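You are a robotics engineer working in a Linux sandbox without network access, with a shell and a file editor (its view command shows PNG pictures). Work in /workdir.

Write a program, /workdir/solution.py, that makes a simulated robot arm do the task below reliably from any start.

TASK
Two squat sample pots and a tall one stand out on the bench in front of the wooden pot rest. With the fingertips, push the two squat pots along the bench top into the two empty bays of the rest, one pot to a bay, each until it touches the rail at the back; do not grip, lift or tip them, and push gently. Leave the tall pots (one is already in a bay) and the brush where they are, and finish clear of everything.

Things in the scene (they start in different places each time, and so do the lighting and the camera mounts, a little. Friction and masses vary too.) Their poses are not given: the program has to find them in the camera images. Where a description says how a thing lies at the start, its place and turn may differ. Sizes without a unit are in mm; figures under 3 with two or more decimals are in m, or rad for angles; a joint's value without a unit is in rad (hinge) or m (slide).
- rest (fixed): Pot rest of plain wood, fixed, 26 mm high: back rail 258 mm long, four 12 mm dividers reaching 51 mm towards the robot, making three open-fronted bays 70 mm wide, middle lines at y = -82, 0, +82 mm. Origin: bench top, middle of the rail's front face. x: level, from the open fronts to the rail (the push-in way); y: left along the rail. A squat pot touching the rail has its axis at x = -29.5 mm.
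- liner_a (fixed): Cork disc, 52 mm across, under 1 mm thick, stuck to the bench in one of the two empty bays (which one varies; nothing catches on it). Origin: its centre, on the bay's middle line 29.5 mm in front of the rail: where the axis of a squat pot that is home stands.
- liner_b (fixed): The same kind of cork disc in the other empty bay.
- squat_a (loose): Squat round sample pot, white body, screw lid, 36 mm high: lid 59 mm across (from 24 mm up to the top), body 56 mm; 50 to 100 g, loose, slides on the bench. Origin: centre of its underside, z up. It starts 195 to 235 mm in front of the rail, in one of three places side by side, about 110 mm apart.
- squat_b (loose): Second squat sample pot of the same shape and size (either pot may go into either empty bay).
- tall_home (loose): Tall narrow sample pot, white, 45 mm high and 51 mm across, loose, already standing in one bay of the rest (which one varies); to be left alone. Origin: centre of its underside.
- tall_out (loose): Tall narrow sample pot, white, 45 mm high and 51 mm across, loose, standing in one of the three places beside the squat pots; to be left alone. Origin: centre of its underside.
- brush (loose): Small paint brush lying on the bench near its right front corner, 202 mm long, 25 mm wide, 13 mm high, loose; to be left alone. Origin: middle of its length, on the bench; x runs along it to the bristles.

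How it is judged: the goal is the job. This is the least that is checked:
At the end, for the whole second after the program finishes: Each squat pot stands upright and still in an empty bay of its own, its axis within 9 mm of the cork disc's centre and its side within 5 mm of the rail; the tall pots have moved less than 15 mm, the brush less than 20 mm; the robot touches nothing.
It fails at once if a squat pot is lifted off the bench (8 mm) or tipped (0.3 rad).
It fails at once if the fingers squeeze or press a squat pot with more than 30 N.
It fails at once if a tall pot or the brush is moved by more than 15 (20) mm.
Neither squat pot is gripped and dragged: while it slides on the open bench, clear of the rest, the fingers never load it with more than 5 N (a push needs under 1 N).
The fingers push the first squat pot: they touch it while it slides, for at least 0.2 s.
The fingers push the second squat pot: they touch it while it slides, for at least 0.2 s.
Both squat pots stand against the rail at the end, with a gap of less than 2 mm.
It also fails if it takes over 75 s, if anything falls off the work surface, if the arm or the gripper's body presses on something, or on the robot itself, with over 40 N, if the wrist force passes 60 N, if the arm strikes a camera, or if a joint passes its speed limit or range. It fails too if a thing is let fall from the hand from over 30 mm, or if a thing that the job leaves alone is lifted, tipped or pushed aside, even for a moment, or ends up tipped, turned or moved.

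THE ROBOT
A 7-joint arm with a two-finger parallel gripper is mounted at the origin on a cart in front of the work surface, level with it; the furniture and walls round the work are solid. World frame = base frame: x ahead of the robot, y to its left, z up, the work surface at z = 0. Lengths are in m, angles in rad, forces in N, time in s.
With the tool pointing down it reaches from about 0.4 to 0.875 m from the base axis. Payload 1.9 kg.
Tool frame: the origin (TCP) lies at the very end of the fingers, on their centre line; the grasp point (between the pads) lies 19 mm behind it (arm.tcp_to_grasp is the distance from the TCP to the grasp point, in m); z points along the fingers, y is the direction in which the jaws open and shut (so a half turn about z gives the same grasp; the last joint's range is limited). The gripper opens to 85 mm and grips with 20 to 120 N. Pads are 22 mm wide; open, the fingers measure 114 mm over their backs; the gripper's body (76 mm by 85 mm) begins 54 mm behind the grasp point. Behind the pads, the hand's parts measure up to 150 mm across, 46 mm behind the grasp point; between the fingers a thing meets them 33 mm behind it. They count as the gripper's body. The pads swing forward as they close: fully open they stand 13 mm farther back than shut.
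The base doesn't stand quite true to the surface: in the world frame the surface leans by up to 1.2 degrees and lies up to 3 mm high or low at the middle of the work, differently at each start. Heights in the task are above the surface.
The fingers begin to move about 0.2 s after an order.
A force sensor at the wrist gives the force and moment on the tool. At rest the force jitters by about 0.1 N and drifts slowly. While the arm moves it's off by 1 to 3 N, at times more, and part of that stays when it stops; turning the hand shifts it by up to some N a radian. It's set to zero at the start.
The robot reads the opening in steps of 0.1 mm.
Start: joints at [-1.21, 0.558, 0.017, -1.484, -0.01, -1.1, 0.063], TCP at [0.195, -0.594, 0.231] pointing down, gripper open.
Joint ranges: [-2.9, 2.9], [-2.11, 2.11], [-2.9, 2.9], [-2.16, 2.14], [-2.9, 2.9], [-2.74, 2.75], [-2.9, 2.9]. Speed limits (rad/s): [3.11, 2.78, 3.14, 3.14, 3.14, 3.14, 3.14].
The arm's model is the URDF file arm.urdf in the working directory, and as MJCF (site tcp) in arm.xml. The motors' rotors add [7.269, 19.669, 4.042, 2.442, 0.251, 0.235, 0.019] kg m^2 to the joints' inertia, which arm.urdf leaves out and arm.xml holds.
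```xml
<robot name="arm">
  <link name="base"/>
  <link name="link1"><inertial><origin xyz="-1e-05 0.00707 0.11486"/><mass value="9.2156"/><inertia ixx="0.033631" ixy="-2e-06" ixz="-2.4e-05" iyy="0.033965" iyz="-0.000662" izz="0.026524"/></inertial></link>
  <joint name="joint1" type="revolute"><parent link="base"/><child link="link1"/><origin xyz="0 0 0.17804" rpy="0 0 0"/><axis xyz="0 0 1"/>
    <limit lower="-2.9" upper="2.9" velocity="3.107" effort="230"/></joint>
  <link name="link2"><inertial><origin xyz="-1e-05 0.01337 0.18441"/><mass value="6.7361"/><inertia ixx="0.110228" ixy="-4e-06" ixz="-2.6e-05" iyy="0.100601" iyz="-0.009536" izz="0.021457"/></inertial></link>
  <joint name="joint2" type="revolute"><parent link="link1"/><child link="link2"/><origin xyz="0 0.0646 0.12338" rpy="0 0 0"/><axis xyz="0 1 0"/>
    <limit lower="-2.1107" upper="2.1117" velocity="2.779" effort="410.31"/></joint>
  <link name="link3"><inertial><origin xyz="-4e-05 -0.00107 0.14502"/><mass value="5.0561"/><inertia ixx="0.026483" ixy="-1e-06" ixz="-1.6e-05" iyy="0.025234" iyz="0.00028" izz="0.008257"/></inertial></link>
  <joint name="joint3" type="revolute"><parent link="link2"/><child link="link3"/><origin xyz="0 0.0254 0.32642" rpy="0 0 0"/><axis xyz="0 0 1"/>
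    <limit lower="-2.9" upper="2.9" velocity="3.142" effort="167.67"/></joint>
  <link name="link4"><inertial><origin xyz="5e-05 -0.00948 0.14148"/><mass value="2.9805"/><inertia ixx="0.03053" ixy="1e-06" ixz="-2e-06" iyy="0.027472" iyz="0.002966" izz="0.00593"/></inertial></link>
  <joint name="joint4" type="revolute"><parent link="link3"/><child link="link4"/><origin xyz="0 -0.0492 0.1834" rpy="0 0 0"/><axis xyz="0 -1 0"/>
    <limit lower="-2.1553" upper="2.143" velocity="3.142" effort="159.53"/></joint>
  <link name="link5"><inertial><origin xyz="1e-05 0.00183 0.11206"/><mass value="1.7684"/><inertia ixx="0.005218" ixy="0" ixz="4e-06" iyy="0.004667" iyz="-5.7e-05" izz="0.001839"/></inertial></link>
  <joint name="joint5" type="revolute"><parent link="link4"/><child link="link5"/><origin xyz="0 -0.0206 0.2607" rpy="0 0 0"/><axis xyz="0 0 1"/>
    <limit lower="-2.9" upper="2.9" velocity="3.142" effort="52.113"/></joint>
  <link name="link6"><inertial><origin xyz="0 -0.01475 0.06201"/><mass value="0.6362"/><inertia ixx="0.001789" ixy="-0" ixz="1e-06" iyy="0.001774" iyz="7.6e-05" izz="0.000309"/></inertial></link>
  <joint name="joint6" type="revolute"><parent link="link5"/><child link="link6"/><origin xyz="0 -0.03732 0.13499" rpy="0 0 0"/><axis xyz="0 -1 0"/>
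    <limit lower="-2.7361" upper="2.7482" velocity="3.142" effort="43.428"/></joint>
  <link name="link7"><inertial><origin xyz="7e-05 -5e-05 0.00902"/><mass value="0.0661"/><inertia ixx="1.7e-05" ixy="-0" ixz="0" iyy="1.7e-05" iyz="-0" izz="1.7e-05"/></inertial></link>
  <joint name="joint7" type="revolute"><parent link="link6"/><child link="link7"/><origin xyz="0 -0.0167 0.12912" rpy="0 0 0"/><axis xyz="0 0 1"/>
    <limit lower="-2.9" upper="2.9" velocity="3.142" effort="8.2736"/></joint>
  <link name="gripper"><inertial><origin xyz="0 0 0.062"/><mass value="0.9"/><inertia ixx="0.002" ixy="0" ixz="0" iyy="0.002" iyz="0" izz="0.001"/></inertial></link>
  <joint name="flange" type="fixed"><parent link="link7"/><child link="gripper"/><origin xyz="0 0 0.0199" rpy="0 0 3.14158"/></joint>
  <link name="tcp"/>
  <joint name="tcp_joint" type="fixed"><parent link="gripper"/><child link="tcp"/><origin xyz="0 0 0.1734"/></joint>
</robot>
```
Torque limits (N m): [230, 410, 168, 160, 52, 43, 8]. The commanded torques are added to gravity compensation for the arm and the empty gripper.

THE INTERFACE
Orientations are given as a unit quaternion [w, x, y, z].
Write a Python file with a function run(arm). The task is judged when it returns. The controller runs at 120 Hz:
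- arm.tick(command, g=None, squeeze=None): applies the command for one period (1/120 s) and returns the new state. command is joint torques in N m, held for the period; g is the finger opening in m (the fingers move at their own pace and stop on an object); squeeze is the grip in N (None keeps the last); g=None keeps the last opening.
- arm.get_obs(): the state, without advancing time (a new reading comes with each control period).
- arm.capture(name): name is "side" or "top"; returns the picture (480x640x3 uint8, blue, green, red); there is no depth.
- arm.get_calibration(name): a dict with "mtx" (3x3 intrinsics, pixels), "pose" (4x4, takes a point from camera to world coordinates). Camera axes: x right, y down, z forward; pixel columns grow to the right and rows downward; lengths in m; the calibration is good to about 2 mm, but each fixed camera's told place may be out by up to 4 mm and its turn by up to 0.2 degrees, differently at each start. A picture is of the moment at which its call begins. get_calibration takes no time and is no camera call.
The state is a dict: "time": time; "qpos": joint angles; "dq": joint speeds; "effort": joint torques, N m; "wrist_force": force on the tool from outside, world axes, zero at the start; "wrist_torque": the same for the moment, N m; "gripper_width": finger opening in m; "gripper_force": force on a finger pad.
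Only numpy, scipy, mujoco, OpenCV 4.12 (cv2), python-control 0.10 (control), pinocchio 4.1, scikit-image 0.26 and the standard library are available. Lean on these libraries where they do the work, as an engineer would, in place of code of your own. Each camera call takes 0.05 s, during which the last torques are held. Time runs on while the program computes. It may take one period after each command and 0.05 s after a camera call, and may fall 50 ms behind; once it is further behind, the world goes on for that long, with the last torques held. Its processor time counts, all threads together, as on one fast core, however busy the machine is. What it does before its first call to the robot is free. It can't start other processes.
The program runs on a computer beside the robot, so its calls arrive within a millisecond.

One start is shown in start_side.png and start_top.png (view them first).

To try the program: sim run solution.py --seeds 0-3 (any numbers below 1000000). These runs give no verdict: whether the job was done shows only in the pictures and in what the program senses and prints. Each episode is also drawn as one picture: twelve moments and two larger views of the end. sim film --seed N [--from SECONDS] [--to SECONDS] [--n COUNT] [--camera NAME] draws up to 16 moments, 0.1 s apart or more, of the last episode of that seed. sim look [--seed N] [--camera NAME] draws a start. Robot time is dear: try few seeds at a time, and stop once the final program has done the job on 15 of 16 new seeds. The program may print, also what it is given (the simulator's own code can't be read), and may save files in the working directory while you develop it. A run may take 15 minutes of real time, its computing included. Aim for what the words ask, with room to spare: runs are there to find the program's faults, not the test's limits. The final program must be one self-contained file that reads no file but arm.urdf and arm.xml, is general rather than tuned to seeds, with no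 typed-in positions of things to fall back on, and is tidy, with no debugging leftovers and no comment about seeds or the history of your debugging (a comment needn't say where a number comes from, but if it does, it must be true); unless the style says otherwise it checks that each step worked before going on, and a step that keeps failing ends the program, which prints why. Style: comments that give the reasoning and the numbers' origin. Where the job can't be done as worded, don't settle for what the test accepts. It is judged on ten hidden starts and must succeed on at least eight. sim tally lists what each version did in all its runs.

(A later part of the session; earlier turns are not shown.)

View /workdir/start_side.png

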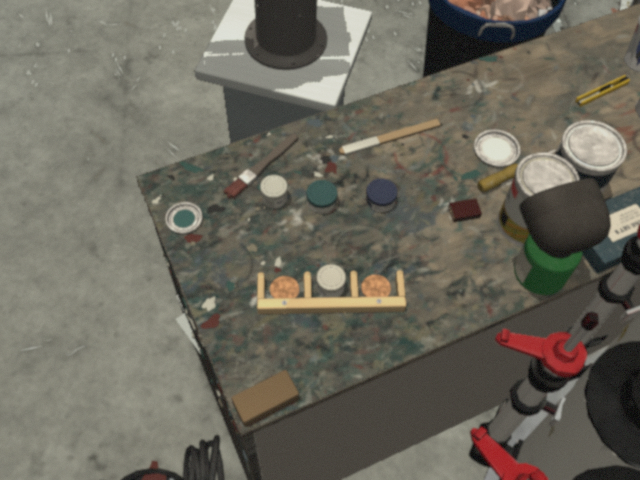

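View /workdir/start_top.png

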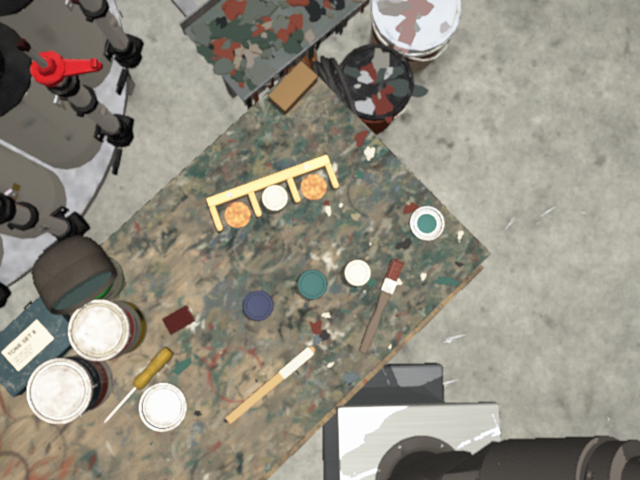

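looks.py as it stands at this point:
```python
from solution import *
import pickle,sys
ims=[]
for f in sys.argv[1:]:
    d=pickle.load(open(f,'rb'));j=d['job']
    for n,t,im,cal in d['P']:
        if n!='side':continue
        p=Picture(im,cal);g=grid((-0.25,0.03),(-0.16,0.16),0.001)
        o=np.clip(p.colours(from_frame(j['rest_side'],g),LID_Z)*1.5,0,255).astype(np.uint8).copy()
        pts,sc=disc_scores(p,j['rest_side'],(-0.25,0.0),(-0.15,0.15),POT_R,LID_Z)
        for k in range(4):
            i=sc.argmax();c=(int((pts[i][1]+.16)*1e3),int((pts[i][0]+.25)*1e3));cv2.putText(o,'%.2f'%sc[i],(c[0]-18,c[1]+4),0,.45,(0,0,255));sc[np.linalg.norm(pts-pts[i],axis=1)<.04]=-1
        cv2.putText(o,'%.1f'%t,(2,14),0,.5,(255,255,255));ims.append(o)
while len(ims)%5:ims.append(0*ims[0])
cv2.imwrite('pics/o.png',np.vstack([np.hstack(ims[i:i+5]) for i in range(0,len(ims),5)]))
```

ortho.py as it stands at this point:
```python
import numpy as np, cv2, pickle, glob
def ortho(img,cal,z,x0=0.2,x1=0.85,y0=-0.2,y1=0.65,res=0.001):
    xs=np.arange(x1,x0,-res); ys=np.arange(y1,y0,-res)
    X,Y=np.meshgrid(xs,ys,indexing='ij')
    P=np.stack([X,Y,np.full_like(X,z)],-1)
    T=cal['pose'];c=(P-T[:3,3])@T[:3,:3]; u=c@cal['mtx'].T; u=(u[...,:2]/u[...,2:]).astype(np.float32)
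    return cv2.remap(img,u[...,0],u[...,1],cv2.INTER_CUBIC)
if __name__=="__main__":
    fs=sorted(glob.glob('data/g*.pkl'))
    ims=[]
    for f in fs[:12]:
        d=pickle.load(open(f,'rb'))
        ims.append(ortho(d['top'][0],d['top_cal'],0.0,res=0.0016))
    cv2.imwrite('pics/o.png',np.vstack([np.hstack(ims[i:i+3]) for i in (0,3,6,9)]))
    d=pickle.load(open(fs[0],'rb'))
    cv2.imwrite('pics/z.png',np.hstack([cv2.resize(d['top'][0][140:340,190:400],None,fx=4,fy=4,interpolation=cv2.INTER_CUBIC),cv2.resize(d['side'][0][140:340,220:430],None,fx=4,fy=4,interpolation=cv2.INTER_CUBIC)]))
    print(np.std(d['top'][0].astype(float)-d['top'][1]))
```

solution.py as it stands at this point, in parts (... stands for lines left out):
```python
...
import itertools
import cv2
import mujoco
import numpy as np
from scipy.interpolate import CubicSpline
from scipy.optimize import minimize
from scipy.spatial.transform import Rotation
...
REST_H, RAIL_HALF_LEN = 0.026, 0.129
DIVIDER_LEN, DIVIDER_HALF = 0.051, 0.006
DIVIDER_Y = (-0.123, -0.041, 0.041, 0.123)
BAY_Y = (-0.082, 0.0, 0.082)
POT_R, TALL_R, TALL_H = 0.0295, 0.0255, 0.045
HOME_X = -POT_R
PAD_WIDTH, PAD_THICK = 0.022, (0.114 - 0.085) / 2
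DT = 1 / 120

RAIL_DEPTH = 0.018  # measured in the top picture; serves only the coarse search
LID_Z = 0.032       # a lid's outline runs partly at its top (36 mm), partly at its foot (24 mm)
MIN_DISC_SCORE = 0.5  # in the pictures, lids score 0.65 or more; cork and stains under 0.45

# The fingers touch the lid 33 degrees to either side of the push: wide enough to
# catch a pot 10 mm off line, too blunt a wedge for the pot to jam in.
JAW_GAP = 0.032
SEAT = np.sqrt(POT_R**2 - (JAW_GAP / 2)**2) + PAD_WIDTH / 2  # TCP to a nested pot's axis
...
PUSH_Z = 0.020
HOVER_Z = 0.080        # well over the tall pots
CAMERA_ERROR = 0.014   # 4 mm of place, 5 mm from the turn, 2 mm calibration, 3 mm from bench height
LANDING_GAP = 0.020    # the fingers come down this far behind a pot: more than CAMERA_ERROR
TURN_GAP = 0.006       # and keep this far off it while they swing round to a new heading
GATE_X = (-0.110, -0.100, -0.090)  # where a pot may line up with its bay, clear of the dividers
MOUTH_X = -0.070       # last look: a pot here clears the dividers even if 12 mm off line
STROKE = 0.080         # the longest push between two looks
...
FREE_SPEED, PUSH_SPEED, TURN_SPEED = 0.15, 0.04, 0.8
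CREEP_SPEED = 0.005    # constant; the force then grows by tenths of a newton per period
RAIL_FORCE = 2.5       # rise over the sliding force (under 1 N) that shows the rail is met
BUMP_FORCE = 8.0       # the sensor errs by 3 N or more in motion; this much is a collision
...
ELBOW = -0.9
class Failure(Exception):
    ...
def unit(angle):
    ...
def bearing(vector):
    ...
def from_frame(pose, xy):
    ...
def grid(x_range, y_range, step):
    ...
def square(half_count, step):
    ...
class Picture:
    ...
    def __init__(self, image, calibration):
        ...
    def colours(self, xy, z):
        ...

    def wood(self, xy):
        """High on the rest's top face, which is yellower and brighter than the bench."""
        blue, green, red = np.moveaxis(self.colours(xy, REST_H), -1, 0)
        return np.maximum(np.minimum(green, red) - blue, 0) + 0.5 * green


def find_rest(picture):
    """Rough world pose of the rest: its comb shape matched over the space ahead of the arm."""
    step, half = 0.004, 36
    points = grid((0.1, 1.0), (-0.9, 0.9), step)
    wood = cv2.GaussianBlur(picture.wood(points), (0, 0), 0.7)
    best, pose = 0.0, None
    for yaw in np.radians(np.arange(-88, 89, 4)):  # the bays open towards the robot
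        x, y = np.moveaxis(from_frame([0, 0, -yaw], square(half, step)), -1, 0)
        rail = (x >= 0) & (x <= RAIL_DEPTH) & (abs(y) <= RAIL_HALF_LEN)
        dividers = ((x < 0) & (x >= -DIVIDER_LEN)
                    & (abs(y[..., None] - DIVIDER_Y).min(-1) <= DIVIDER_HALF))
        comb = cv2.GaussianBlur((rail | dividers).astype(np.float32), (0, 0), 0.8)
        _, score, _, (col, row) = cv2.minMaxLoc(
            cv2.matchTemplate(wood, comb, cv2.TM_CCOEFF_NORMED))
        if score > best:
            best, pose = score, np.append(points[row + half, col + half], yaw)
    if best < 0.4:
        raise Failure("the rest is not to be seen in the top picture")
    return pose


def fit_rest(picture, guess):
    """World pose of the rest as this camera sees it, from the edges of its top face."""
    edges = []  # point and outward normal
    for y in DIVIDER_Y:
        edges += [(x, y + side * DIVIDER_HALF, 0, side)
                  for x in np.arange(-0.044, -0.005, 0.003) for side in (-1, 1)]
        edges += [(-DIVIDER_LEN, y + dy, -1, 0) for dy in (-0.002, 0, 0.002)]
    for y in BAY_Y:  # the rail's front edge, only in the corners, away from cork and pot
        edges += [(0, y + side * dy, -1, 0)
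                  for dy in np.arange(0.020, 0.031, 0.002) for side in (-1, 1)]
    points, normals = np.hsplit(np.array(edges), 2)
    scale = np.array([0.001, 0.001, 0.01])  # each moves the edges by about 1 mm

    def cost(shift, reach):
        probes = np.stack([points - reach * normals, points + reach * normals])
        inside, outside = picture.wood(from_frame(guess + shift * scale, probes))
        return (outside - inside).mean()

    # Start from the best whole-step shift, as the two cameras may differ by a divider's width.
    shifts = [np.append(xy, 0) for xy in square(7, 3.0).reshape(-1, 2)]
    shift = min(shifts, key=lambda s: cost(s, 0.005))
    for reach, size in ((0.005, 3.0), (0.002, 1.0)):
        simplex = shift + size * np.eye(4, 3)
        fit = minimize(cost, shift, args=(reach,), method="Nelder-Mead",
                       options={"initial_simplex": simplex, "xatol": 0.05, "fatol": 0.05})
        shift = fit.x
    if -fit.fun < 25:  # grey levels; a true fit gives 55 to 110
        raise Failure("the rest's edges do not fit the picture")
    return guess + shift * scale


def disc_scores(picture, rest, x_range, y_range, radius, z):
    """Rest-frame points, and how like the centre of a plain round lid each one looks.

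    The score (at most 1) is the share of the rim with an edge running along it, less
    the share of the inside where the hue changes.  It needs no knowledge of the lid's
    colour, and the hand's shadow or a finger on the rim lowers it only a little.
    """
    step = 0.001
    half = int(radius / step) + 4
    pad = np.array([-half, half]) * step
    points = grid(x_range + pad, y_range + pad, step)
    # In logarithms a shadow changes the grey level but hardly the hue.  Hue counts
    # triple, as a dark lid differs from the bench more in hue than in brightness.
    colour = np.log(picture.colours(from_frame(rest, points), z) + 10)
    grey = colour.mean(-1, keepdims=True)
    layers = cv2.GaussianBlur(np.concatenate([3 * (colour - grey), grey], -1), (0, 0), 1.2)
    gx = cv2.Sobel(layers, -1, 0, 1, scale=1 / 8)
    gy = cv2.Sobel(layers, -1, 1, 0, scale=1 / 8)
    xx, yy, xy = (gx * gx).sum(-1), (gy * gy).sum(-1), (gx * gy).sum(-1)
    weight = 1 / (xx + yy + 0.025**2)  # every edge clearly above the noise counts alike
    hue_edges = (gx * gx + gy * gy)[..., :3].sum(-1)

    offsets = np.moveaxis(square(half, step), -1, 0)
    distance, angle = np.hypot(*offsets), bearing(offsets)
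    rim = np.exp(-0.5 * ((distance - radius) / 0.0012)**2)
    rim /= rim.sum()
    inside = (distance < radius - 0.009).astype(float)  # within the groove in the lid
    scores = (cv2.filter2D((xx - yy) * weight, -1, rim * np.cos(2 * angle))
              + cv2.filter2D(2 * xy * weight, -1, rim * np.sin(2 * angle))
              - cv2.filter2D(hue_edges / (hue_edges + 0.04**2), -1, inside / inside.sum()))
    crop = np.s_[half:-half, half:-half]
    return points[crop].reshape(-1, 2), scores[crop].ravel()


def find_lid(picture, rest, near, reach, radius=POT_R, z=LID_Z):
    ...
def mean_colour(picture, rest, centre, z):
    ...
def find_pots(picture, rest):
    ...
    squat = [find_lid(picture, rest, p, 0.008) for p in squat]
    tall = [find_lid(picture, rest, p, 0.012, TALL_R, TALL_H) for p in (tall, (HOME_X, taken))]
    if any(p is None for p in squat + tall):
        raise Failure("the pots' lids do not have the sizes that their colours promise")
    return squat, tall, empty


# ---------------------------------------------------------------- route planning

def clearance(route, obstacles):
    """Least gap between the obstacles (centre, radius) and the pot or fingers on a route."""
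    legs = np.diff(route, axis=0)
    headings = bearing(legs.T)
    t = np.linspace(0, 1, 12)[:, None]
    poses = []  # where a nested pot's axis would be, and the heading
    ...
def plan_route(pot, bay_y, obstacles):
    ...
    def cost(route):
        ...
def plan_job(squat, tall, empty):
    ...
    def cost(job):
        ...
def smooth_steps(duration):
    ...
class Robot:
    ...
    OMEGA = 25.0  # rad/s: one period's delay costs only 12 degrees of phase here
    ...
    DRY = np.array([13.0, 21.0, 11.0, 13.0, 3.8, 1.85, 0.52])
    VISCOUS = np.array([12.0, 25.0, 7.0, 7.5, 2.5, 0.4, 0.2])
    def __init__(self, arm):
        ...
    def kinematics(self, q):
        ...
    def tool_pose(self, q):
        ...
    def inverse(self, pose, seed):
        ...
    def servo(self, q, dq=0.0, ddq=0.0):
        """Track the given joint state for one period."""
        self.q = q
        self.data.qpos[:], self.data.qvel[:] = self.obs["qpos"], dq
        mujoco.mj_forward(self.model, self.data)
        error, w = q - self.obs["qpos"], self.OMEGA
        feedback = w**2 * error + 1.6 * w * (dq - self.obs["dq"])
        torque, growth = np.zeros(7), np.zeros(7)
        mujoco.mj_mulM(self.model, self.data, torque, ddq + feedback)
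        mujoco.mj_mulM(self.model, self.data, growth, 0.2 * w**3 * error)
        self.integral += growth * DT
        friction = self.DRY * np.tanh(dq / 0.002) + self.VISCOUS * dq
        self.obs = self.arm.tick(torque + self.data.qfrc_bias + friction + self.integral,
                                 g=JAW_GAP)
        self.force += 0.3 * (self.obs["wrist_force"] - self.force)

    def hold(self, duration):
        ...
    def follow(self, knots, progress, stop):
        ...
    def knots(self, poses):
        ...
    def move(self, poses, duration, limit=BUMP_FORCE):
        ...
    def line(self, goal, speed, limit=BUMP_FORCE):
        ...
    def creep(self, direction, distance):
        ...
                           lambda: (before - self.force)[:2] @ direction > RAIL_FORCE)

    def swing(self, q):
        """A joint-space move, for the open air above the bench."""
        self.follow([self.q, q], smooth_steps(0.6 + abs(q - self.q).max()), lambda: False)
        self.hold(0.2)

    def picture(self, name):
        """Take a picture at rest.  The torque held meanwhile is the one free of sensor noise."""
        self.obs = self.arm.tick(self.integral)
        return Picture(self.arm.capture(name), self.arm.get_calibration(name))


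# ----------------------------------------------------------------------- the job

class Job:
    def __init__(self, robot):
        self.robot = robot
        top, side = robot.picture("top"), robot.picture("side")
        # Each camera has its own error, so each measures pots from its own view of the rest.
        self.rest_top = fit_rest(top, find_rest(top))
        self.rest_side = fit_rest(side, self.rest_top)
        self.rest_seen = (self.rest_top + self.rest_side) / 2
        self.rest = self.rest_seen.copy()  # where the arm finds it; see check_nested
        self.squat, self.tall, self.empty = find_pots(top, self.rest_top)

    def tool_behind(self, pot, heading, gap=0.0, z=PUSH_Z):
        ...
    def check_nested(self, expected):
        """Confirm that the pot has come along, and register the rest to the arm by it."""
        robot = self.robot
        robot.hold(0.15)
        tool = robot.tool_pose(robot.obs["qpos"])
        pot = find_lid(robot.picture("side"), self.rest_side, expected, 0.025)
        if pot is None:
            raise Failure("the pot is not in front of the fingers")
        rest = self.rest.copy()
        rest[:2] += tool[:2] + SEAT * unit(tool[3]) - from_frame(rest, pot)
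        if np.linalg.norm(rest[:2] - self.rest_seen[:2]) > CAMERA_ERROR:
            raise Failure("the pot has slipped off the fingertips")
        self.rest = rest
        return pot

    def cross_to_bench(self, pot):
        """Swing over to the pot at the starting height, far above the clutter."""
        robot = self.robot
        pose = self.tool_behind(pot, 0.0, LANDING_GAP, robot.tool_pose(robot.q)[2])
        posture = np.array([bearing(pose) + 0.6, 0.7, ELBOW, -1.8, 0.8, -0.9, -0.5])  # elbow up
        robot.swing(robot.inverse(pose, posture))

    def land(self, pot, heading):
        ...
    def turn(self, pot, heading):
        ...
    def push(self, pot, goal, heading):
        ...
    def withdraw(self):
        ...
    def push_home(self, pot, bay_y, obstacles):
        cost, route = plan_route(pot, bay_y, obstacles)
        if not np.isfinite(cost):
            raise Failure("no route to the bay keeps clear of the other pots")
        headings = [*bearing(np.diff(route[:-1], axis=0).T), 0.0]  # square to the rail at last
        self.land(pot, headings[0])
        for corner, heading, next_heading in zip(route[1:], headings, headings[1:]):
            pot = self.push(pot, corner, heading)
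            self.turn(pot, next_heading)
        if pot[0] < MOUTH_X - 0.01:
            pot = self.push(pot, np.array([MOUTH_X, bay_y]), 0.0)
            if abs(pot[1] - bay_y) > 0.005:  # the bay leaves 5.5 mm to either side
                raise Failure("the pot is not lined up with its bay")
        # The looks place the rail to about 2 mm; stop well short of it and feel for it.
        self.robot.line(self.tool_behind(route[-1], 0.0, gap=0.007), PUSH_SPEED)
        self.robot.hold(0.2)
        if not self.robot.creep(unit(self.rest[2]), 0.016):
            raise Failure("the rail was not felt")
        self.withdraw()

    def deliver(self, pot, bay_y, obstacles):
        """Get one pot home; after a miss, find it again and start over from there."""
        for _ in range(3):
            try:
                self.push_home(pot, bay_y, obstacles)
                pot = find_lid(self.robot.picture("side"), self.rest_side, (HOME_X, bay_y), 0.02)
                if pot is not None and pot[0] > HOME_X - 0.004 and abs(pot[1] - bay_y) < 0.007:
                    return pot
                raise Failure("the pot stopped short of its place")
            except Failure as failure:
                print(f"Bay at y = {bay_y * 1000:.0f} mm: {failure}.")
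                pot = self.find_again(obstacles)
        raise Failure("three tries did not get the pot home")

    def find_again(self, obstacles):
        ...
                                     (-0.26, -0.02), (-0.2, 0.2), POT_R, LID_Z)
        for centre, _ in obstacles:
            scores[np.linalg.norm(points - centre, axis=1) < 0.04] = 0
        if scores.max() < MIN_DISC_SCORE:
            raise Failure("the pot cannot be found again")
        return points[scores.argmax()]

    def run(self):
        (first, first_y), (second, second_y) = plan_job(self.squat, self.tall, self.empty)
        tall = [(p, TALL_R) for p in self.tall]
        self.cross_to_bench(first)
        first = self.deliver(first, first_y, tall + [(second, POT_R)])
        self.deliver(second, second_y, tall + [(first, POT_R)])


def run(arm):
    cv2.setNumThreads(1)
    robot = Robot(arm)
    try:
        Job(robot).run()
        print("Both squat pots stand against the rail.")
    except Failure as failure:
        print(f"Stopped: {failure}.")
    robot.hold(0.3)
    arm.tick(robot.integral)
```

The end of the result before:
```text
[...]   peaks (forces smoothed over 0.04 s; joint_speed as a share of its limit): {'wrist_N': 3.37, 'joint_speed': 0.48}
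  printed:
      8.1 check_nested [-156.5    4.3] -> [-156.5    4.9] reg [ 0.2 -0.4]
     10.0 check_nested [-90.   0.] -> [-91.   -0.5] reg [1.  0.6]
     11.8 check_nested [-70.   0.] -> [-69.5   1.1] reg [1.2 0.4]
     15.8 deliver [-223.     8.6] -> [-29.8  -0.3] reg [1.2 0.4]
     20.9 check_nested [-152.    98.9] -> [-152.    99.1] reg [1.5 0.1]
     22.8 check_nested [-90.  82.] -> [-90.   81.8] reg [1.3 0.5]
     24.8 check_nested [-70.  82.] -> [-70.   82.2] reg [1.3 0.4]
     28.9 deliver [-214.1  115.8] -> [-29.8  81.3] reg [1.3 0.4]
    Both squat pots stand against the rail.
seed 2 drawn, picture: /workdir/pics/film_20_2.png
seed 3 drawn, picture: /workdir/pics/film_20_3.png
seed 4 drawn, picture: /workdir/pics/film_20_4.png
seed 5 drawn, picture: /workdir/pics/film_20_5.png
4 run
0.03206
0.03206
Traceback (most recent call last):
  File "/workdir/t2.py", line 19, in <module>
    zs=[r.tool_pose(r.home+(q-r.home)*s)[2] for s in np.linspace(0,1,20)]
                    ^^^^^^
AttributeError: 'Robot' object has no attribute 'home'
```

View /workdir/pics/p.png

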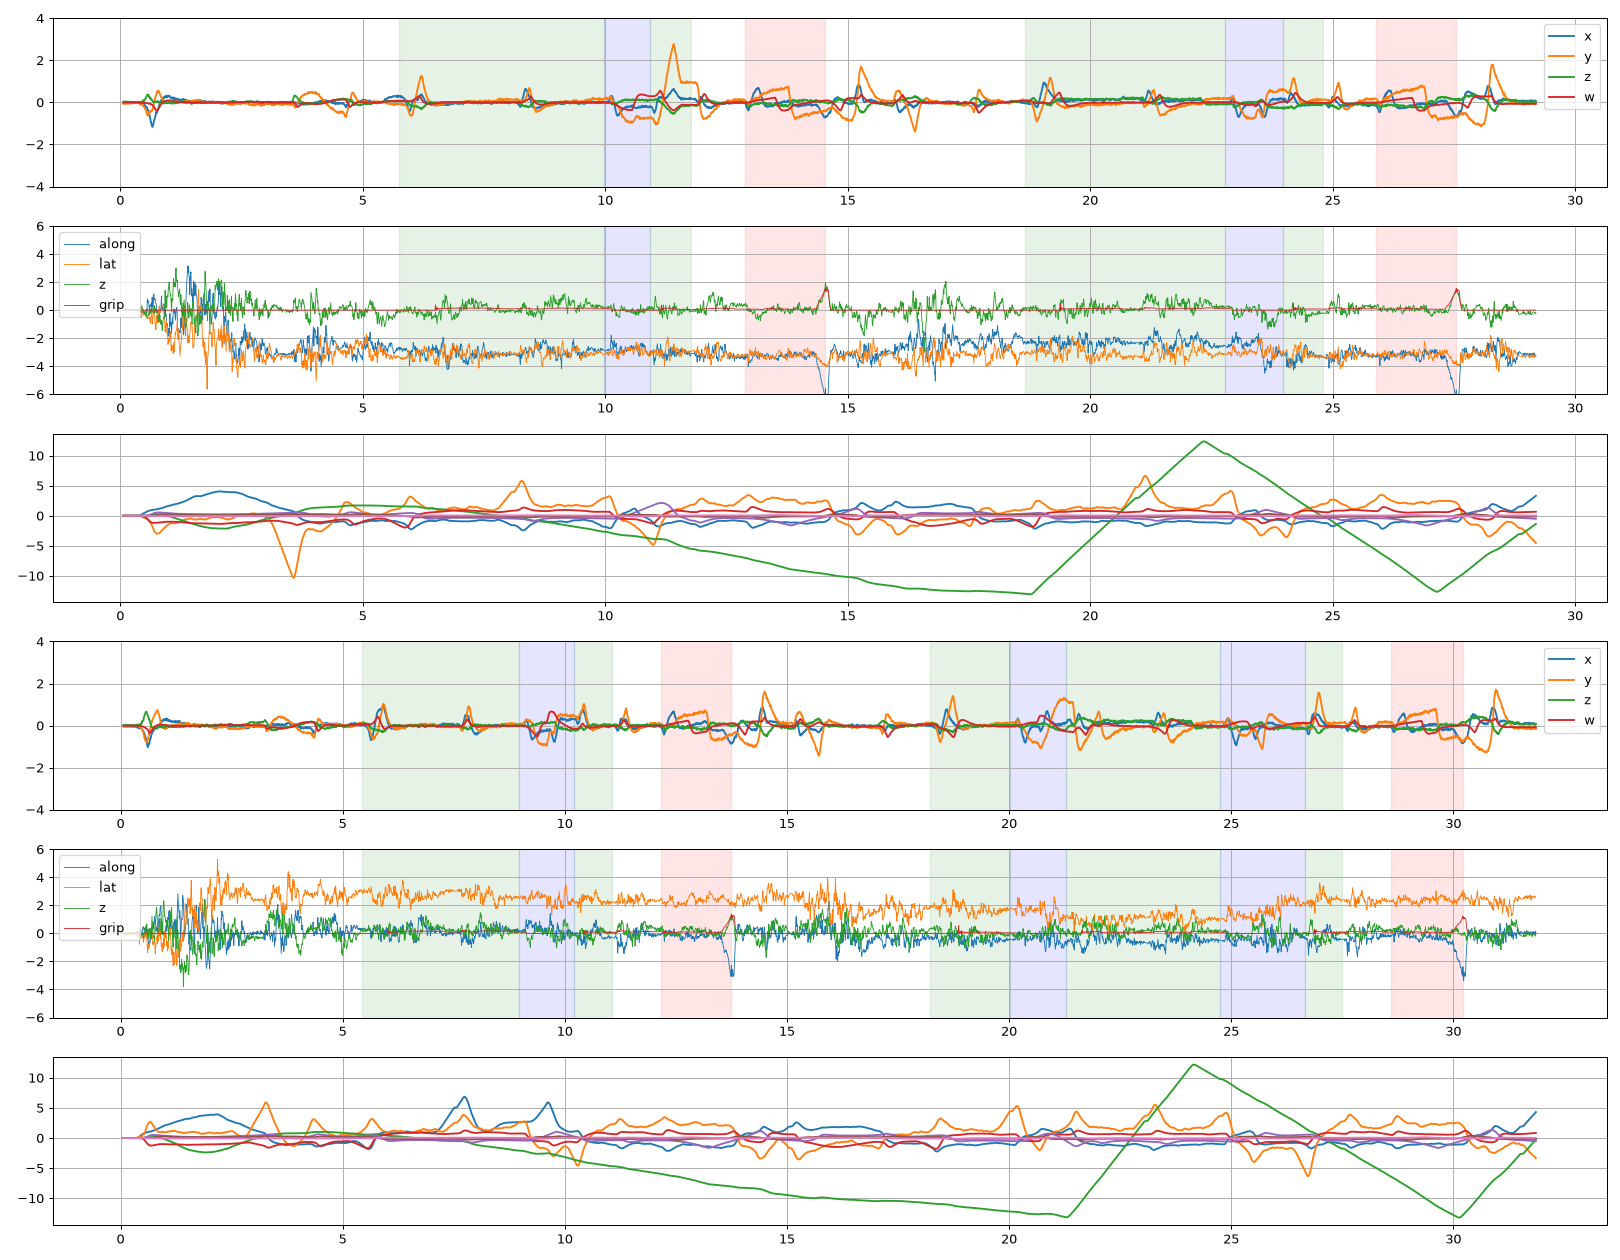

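```bash
cd /workdir; python3 - <<'E'
s=open('solution.py').read()
def rep(a,b):
    global s
    assert s.count(a)==1,a
    s=s.replace(a,b)
rep('''        self.integral += growth * DT
''','''        # Kept below the dry friction, so that it cannot make a resting joint hunt.
        self.integral = np.clip(self.integral + growth * DT, -0.7 * self.DRY, 0.7 * self.DRY)
''')
rep('''    def picture(self, name):
        """Take a picture at rest.  The torque held meanwhile is the one free of sensor noise."""
        self.obs = self.arm.tick(self.integral)
''','''    def relax(self):
        """Command no torque: gravity compensation and friction keep a resting arm still."""
        self.obs = self.arm.tick(np.zeros(7))

    def picture(self, name):
        self.relax()  # the last torque is held during the picture and the work on it
''')
rep('''    robot.hold(0.3)
    arm.tick(robot.integral)
''','''    robot.hold(0.2)
    robot.relax()
''')
rep('''        self.robot = robot
        top, side''','''        self.robot = robot
        self.start_q, self.travel_z = robot.q, robot.tool_pose(robot.q)[2]
        top, side''')
rep('''        robot = self.robot
        pose = self.tool_behind(pot, 0.0, LANDING_GAP, robot.tool_pose(robot.q)[2])
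''','''        pose = self.tool_behind(pot, 0.0, LANDING_GAP, self.travel_z)
''')
rep('''        robot.swing(robot.inverse(pose, posture))
''','''        self.robot.swing(self.robot.inverse(pose, posture))

    def leave_bench(self):
        pose = self.robot.tool_pose(self.robot.q)
        pose[2] = self.travel_z
        self.robot.line(pose, FREE_SPEED, np.inf)
        self.robot.swing(self.start_q)
''')
rep('''                pot = find_lid(self.robot.picture("side"), self.rest_side, (HOME_X, bay_y), 0.02)
                if pot is not None and pot[0] > HOME_X - 0.004 and abs(pot[1] - bay_y) < 0.007:
                    return pot
                raise Failure("the pot stopped short of its place")
''','''                return check_home(self.robot.picture("side"), self.rest_side, bay_y)
''')
rep('''# ---------------------------------------------------------------- route planning
''','''def check_home(picture, rest, bay_y):
    """Where the pot in this bay stands, provided that it is at the back of the bay."""
    pot = find_lid(picture, rest, (HOME_X, bay_y), 0.02)
    # A picture is good to about 1 mm; the touch on the rail is the finer test.
    if pot is None or pot[0] < HOME_X - 0.003 or abs(pot[1] - bay_y) > 0.007:
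        raise Failure("the pot is not at the back of its bay")
    return pot


# ---------------------------------------------------------------- route planning
''')
rep('''    def run(self):
''','''    def inspect(self):
        """With the arm gone, let the top camera confirm the result."""
        top = self.robot.picture("top")
        for bay_y in sorted(self.empty):
            dx, dy = 1000 * (check_home(top, self.rest_top, bay_y) - (HOME_X, bay_y))
            print(f"Bay at y = {bay_y * 1000:.0f} mm: pot seen ({dx:.1f}, {dy:.1f}) mm from home.")
        for before in self.tall:
            after = find_lid(top, self.rest_top, before, 0.012, TALL_R, TALL_H)
            if after is None or np.linalg.norm(after - before) > 0.002:
                raise Failure("a tall pot has been moved")

    def run(self):
''')
rep('''        self.deliver(second, second_y, tall + [(first, POT_R)])
''','''        self.deliver(second, second_y, tall + [(first, POT_R)])
        self.leave_bench()
        self.inspect()
''')
rep('"Both squat pots stand against the rail."','"Done: both squat pots touched the rail and the tall pots have not moved."')
open('solution.py','w').write(s)
E
cat > t3.py <<'E'
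import solution as S
from solution import *
import pickle,glob
cv2.setNumThreads(1)
rng=np.random.default_rng(0)
def perc(ti,tc,si,sc):
    top,side=Picture(ti,tc),Picture(si,sc);rt=fit_rest(top,find_rest(top));rs=fit_rest(side,rt);sq,ta,em=find_pots(top,rt)
    sq=sorted(sq,key=lambda p:p[1])
    s=[disc_scores(top,rt,p[0]+np.array([-.003,.003]),p[1]+np.array([-.003,.003]),R,z)[1].max() for p,R,z in [(p,POT_R,LID_Z) for p in sq]+[(p,TALL_R,TALL_H) for p in ta]]
    ss=[find_lid(side,rs,p,.025) for p in sq]
    return np.r_[rt[:2],rs[:2],np.ravel(sq),np.ravel(ta),sorted(em),np.ravel(ss)],s,np.array(ss)-sq
m0=S.minimize;FIT=[]
def mm(*a,**k):
    r=m0(*a,**k)
    if k['args'][0]==0.002:FIT.append(-r.fun)
    return r
S.minimize=mm
for f in sorted(glob.glob('data/g*.pkl')):
    d=pickle.load(open(f,'rb'));FIT.clear();v,s,dd=perc(d['top'][0],d['top_cal'],d['side'][0],d['side_cal']);fit=np.round(FIT);out=[]
    for g in (.5,.7,1.2,1.4):
        def pert(im):return np.clip(im*g*rng.uniform(.9,1.1,3)+rng.normal(0,1.5,im.shape),0,255).astype(np.uint8)
        try:w,s2,_=perc(pert(d['top'][1]),d['top_cal'],pert(d['side'][1]),d['side_cal']);out.append('%.1f/%.2f'%(abs(w-v).max()*1e3,min(s2)))
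        except Exception as e:out.append(repr(e))
    print(np.round(s,2),fit,np.round(dd.ravel()*1e3,1),out)
# force sensor excursions, and random layouts for the planner
for f in sorted(glob.glob('logs/*')):
    d=pickle.load(open(f,'rb'));L=d['L'];F=L[:,15:18].copy()
    for i in range(1,len(F)):F[i]=F[i-1]+.3*(F[i]-F[i-1])
    ex=[];cr=[]
    for n,t0,t1 in d['EV']:
        k=(L[:,0]>=t0)&(L[:,0]<t1-(0.35 if n=='creep' else 0))
        if n in('line','creep'):(ex if n=='line' else cr).append(np.linalg.norm(F[k]-F[k][0],axis=1).max())
    print('line max %.1f'%max(ex),'creep',np.round(cr,1),'pad max',L[:,26].max().round(2))
gaps=[];worst=None
for _ in range(400):
    P=np.c_[rng.uniform(-.235,-.195,3),np.array([-.11,0,.11])+rng.uniform(-.015,.015,3)];i,k=rng.integers(3,size=2)
    tall=[P[i],np.array([HOME_X,BAY_Y[k]])];sq=list(np.delete(P,i,0));em=list(np.delete(BAY_Y,k));pl=plan_job(sq,tall,em)
    for (p,y),o in zip(pl,(pl[1][0],(HOME_X,pl[0][1]))):
        ob=[(t,TALL_R) for t in tall]+[(o,POT_R)];c,ro=plan_route(p,y,ob);gaps.append((clearance(ro,ob),c,abs(bearing(np.diff(ro,axis=0).T)).max()))
g=np.array(gaps);print(np.percentile(g[:,0]*1e3,[0,1,5,50]),g[:,1].max(),np.degrees(g[:,2].max()))
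E
python3 t3.py
```

```text
[0.89 0.9  0.93 0.93] [104.  60.] [-3.3  1.  -3.4  1.7] ['TypeError("unsupported operand type(s) for -: \'NoneType\' and \'float\'")', '0.3/0.70', '1.3/0.83', 'Failure("the rest\'s edges do not fit the picture")']
[0.91 0.9  0.91 0.94] [94. 63.] [-0.7  2.6 -0.3  2. ] ['TypeError("unsupported operand type(s) for -: \'NoneType\' and \'float\'")', '0.5/0.69', '0.3/0.81', 'Failure("the pots\' lids do not have the sizes that their colours promise")']
[0.89 0.91 0.93 0.93] [94. 63.] [ 2.1 -1.5  1.7 -1. ] ['TypeError("unsupported operand type(s) for -: \'NoneType\' and \'float\'")', '0.4/0.73', '0.4/0.82', 'Failure("the rest\'s edges do not fit the picture")']
[0.87 0.9  0.91 0.93] [102.  85.] [1.5 2.6 1.7 1.4] ['TypeError("unsupported operand type(s) for -: \'NoneType\' and \'float\'")', '0.6/0.67', '1.0/0.78', '1.4/0.80']
[0.89 0.9  0.9  0.92] [95. 68.] [-3.1 -0.7 -4.8  0.2] ['TypeError("unsupported operand type(s) for -: \'NoneType\' and \'float\'")', '0.4/0.71', '0.5/0.82', 'Failure("the rest\'s edges do not fit the picture")']
[0.91 0.92 0.92 0.9 ] [104.  77.] [-1.4  1.4 -2.3  1.8] ["ValueError('setting an array element with a sequence. The requested array has an inhomogeneous shape after 1 dimensions. The detected shape was (2,) + inhomogeneous part.')", '0.4/0.77', '1.1/0.85', 'Failure("the rest\'s edges do not fit the picture")']
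[0.88 0.92 0.91 0.93] [85. 56.] [-1.8  1.4 -1.   1.2] ["ValueError('setting an array element with a sequence. The requested array has an inhomogeneous shape after 1 dimensions. The detected shape was (2,) + inhomogeneous part.')", '0.3/0.69', '0.4/0.79', '1.2/0.83']
[0.87 0.9  0.92 0.94] [102.  74.] [1.3 0.2 0.3 1.9] ['TypeError("unsupported operand type(s) for -: \'NoneType\' and \'float\'")', '0.4/0.67', '0.9/0.78', '1.8/0.80']
[0.87 0.91 0.93 0.94] [109.  71.] [-2.8  1.  -3.   1.5] ['0.7/0.62', '0.6/0.70', '0.9/0.80', 'Failure("the rest\'s edges do not fit the picture")']
[0.91 0.92 0.91 0.92] [108.  68.] [-3.3  2.4 -2.5  2.1] ["ValueError('setting an array element with a sequence. The requested array has an inhomogeneous shape after 1 dimensions. The detected shape was (2,) + inhomogeneous part.')", '0.3/0.76', '1.0/0.85', 'Failure("the rest\'s edges do not fit the picture")']
[0.91 0.92 0.92 0.92] [84. 64.] [-4.2  2.  -4.6  2.8] ['TypeError("unsupported operand type(s) for -: \'NoneType\' and \'float\'")', '0.7/0.74', '0.9/0.83', 'Failure("the rest\'s edges do not fit the picture")']
[0.88 0.85 0.9  0.94] [102.  68.] [-0.6 -1.1 -0.4 -0.3] ['TypeError("unsupported operand type(s) for -: \'NoneType\' and \'float\'")', '0.5/0.65', '0.6/0.78', '0.9/0.79']
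[0.87 0.9  0.91 0.93] [109.  74.] [-1.  -1.1  0.  -1.8] ["ValueError('setting an array element with a sequence. The requested array has an inhomogeneous shape after 1 dimensions. The detected shape was (2,) + inhomogeneous part.')", "ValueError('setting an array element with a sequence. The requested array has an inhomogeneous shape after 1 dimensions. The detected shape was (2,) + inhomogeneous part.')", '0.5/0.78', 'Failure("the rest\'s edges do not fit the picture")']
[0.9  0.9  0.93 0.92] [84. 61.] [-3.2  1.4 -2.7  1.6] ['TypeError("unsupported operand type(s) for -: \'NoneType\' and \'float\'")', '0.2/0.74', '0.5/0.83', 'Failure("the rest\'s edges do not fit the picture")']
line max 3.7 creep [0.9 0.7] pad max 1.57
line max 3.3 creep [0.9 0.6] pad max 1.51
line max 3.3 creep [0.6 0.5] pad max 1.36
line max 4.2 creep [0.9 0.7] pad max 1.69
[14.17996869 19.4975383  21.56754176 26.56756508] 0.505109486667734 59.236026926389336
```

```bash
cd /workdir; python3 - <<'E'
s=open('solution.py').read()
def rep(a,b):
    global s
    assert s.count(a)==1,a
    s=s.replace(a,b)
rep('''    hue_edges = (gx * gx + gy * gy)[..., :3].sum(-1)
''','''    # Smoothed further, or the noise on a dark lid would pass for a pattern.
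    hue_edges = sum((cv2.GaussianBlur(g[..., :3], (0, 0), 2.0)**2).sum(-1) for g in (gx, gy))
''')
rep("hue_edges + 0.04**2","hue_edges + 0.03**2")
rep("radius - 0.009).astype(float)  # within the groove in the lid","radius - 0.010).astype(float)  # clear of the rim's blur")
rep("+ 0.5 * green","+ KG * green")
rep("DT = 1 / 120\n","DT = 1 / 120\nKG=0.5\n")
open('exp.py','w').write(s)
E
cat > t4.py <<'E'
import exp as S
from exp import *
import pickle,glob
cv2.setNumThreads(1)
D=[pickle.load(open(f,'rb')) for f in sorted(glob.glob('data/g*.pkl'))]
print('median grey top',[int(np.median(d['top'][0])) for d in D],'side',[int(np.median(d['side'][0])) for d in D])
ref=[fit_rest(p,find_rest(p)) for p in (Picture(d['top'][0],d['top_cal']) for d in D)]
refs=[fit_rest(Picture(d['side'][0],d['side_cal']),r) for d,r in zip(D,ref)]
for KG in (.5,1,2,5):
  S.KG=KG
  for g in (.5,1,1.3,1.5):
    rng=np.random.default_rng(0);o=[]
    for d,r,rs in zip(D,ref,refs):
        pert=lambda im:np.clip(im*g*rng.uniform(.9,1.1,3)+rng.normal(0,1.5,im.shape),0,255).astype(np.uint8)
        p=Picture(pert(d['top'][1]),d['top_cal']);ps=Picture(pert(d['side'][1]),d['side_cal'])
        try:
            c=find_rest(p);e0=np.linalg.norm((c-r)[:2])
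            try:o.append('%.1f/%.1f'%(1e3*np.linalg.norm((fit_rest(p,c)-r)[:2]),1e3*np.linalg.norm((fit_rest(ps,r)-rs)[:2])))
            except Failure:o.append('F%.0f'%(e0*1e3))
        except Failure:o.append('C')
    print(KG,g,*o)
E
python3 t4.py
```

```text
median grey top [136, 134, 136, 123, 134, 142, 129, 127, 124, 137, 146, 129, 142, 137] side [113, 106, 101, 118, 103, 114, 106, 118, 119, 120, 113, 124, 114, 116]
0.5 0.5 0.0/0.2 0.0/0.2 0.2/0.2 0.0/0.1 0.1/0.1 0.2/0.1 0.2/0.1 0.1/0.3 0.1/0.3 0.0/0.3 0.2/0.2 0.2/0.0 0.3/0.1 0.1/0.3
0.5 1 0.0/0.1 0.0/0.0 0.2/0.1 0.0/0.2 0.1/0.1 0.3/0.0 0.1/0.1 0.1/0.1 0.1/0.4 0.1/0.3 0.1/0.1 0.0/0.1 0.3/0.1 0.1/0.2
0.5 1.3 0.8/0.6 F871 F1094 0.9/0.3 27.4/0.2 0.9/0.6 0.3/0.1 0.9/0.5 58.1/1.0 0.4/0.9 F34 0.5/0.1 1.1/0.9 F854
0.5 1.5 C C F886 F1000 F927 1.4/1.5 F1045 56.9/1.2 F877 F54 F49 F914 F298 F854
1 0.5 0.1/0.0 0.1/0.4 0.1/0.1 0.1/0.1 0.1/0.1 0.1/0.1 0.1/0.0 0.0/0.1 0.1/0.2 0.2/0.2 0.1/0.1 0.2/0.1 0.0/0.1 0.0/0.2
1 1 0.1/0.1 0.0/0.1 0.1/0.2 0.1/0.1 0.1/0.2 0.0/0.0 0.1/0.1 0.1/0.2 0.1/0.2 0.2/0.2 0.1/0.1 0.2/0.0 0.1/0.2 0.0/0.2
1 1.3 0.7/0.5 23.6/0.1 F1094 0.5/0.3 1.0/0.1 0.7/0.6 0.2/0.1 0.7/0.4 0.9/0.8 0.3/0.8 0.7/0.3 0.4/0.1 0.7/0.8 F854
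1 1.5 C C F890 F920 F873 1.2/1.4 0.9/0.6 1.2/1.1 F881 0.9/1.7 F49 1.2/0.1 1.3/1.4 F854
2 0.5 0.2/0.1 0.2/0.4 0.1/0.2 0.1/0.0 0.2/0.2 0.1/0.1 0.1/0.1 0.1/0.2 0.1/0.1 0.3/0.1 0.2/0.0 0.3/0.0 0.3/0.2 0.1/0.3
2 1 0.2/0.1 0.0/0.2 0.1/0.1 0.1/0.1 0.2/0.2 0.2/0.0 0.1/0.2 0.2/0.2 0.1/0.1 0.3/0.1 0.2/0.0 0.2/0.0 0.1/0.2 0.1/0.1
2 1.3 0.5/0.5 23.9/0.3 F1067 0.3/0.2 0.8/0.1 0.4/0.5 0.2/0.2 0.5/0.4 0.8/0.8 0.2/0.7 0.5/0.1 0.3/0.1 0.6/0.6 0.3/0.1
2 1.5 C 22.7/0.2 C 1.2/0.9 F869 0.8/1.2 0.7/0.5 1.0/1.0 F881 0.6/1.5 66.5/0.9 1.0/0.1 1.0/1.3 F854
5 0.5 0.3/0.2 0.2/0.3 0.1/0.2 0.1/0.0 0.3/0.3 0.3/0.1 0.1/0.2 0.2/0.3 0.3/0.2 0.4/0.2 0.4/0.0 0.3/0.1 0.4/0.2 0.2/0.2
5 1 0.2/0.1 0.1/0.3 0.1/0.2 0.1/0.1 0.2/0.3 0.3/0.1 0.0/0.1 0.2/0.2 0.3/0.1 0.3/0.4 0.3/0.1 0.3/0.1 0.3/0.3 0.2/0.2
5 1.3 0.4/0.4 24.6/0.3 F1059 0.3/0.2 0.7/0.2 0.4/0.4 0.0/0.3 0.4/0.2 0.7/0.7 0.1/0.7 0.3/0.2 0.4/0.1 0.4/0.5 0.3/0.1
5 1.5 C 23.0/0.1 C 1.1/0.8 F865 0.7/1.1 0.6/0.4 0.8/0.8 1.1/1.4 0.4/1.4 1.0/0.7 0.8/0.1 0.6/1.3 F854
```

```bash
cd /workdir; python3 - <<'E'
s=open('exp.py').read()
def rep(a,b):
    global s
    assert s.count(a)==1,a
    s=s.replace(a,b)
rep("+ KG * green","+ green");rep("KG=0.5\n","")
a=s.index("def find_rest");b=s.index("def fit_rest")
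s=s[:a]+'''def find_rest(picture):
    """Rough world pose of the rest: where a comb shape stands out most from its border."""
    step, half = 0.004, 36
    points = grid((0.1, 1.0), (-0.9, 0.9), step)
    wood = cv2.GaussianBlur(picture.wood(points), (0, 0), 0.5)
    best, pose = -np.inf, None
    for yaw in np.radians(np.arange(-90, 91, 3)):  # the bays open towards the robot
        x, y = np.moveaxis(from_frame([0, 0, -yaw], square(half, step)), -1, 0)
        rail = (x >= 0) & (x <= RAIL_DEPTH) & (abs(y) <= RAIL_HALF_LEN)
        dividers = ((x < 0) & (x >= -DIVIDER_LEN)
                    & (abs(y[..., None] - DIVIDER_Y).min(-1) <= DIVIDER_HALF))
        comb = (rail | dividers).astype(np.float32)
        # The border is 8 mm wide, which keeps it off the cork discs.
        border = cv2.dilate(comb, cv2.getStructuringElement(cv2.MORPH_ELLIPSE, (5, 5))) - comb
        _, contrast, _, (col, row) = cv2.minMaxLoc(
            cv2.matchTemplate(wood, comb / comb.sum() - border / border.sum(), cv2.TM_CCORR))
        if contrast > best:
            best, pose = contrast, np.append(points[row + half, col + half], yaw)
    return pose


'''+s[b:]
rep('''    if -fit.fun < 25:  # grey levels; a true fit gives 55 to 110
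        raise Failure("the rest's edges do not fit the picture")''','''    if -fit.fun < 30:  # grey levels; the real rest gives 80 or more
        raise Failure("the rest is not to be seen in the picture")''')
open('solution.py','w').write(s)
E
sed -i 's/import exp as S/import solution as S/; s/from exp import/from solution import/; s/for KG in (.5,1,2,5)/for KG in (1,)/' t4.py; python3 t4.py; sed -i 's/out.append(repr(e))/out.append(repr(e)[:22])/' t3.py; python3 t3.py | head -14;  python3 looks.py old/r001.pkl logs/r000.pkl logs/r001.pkl
```

View /workdir/pics/o.png

```text
median grey top [136, 134, 136, 123, 134, 142, 129, 127, 124, 137, 146, 129, 142, 137] side [113, 106, 101, 118, 103, 114, 106, 118, 119, 120, 113, 124, 114, 116]
1 0.5 0.1/0.1 0.1/0.1 0.2/0.2 0.1/0.2 0.1/0.1 0.0/0.0 0.1/0.1 0.1/0.1 0.1/0.2 0.1/0.1 0.1/0.2 0.1/0.1 0.3/0.1 0.0/0.2
1 1 0.1/0.0 0.1/0.1 0.2/0.2 0.1/0.1 0.1/0.0 0.0/0.0 0.1/0.2 0.1/0.1 0.1/0.2 0.1/0.2 0.0/0.0 0.1/0.1 0.3/0.1 0.0/0.1
1 1.3 0.7/0.6 1.4/0.1 1.3/0.2 0.4/0.3 1.1/0.3 0.8/0.6 0.2/0.1 0.7/0.5 1.1/0.9 0.6/0.9 0.8/0.2 0.6/0.0 1.0/0.9 0.6/0.2
1 1.5 1.3/1.4 2.4/0.5 2.2/0.2 1.9/1.1 F235 1.3/1.5 0.9/0.7 1.2/1.2 1.6/1.7 1.2/1.6 1.6/1.0 1.4/0.3 317.3/1.6 1.5/0.8
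[0.91 0.92 0.94 0.94] [162.  93.] [-3.2  0.9 -3.5  1.6] ['0.3/0.79', '0.3/0.85', '1.2/0.88', '1.0/0.89']
[0.92 0.92 0.91 0.94] [149.  99.] [-0.8  2.5 -0.4  2. ] ['0.4/0.80', '0.8/0.83', '0.4/0.89', '1.5/0.87']
[0.91 0.92 0.93 0.94] [149.  99.] [ 2.1 -1.4  1.9 -0.9] ['0.4/0.81', '0.5/0.85', '0.2/0.89', '1.2/0.89']
[0.89 0.92 0.92 0.94] [167. 138.] [1.4 2.5 1.7 1.4] ['0.4/0.76', '0.3/0.80', '0.9/0.85', '1.1/0.86']
[0.91 0.92 0.9  0.92] [155. 106.] [-3.5 -0.3 -4.7  0.6] ['0.4/0.81', '0.6/0.84', '0.5/0.89', '1.4/0.89']
[0.93 0.93 0.93 0.91] [166. 119.] [-1.3  1.5 -2.2  1.8] ['0.6/0.81', '0.3/0.88', '1.0/0.91', '1.5/0.87']
[0.9  0.93 0.91 0.93] [133.  87.] [-1.8  1.3 -1.1  1.1] ['0.6/0.75', '0.2/0.83', '0.2/0.87', '1.3/0.84']
[0.89 0.92 0.93 0.94] [162. 117.] [1.2 0.3 0.4 2. ] ['0.3/0.78', '0.3/0.81', '0.7/0.86', '1.7/0.86']
[0.9  0.93 0.93 0.94] [173. 112.] [-2.6  1.2 -2.8  1.7] ['0.6/0.79', '0.6/0.83', '1.1/0.88', '1.8/0.88']
[0.92 0.93 0.91 0.92] [168. 106.] [-3.1  2.1 -2.5  1.9] ['0.3/0.82', '0.4/0.86', '0.9/0.90', '1.5/0.91']
[0.93 0.93 0.93 0.92] [137. 100.] [-3.9  2.4 -4.3  3.2] ['0.6/0.81', '0.5/0.86', '0.8/0.90', '2.0/0.83']
[0.9  0.87 0.91 0.94] [163. 108.] [-0.5 -1.  -0.3 -0.3] ['0.8/0.76', '0.4/0.80', '0.3/0.84', '0.9/0.85']
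[0.88 0.92 0.91 0.94] [169. 115.] [-0.6 -1.4 -0.1 -2.1] ['0.8/0.77', '0.4/0.81', '0.7/0.85', '1.7/0.85']
[0.92 0.91 0.94 0.92] [134.  98.] [-3.1  1.6 -2.6  1.8] ['0.2/0.79', '0.4/0.86', '0.2/0.89', '1.5/0.77']
```

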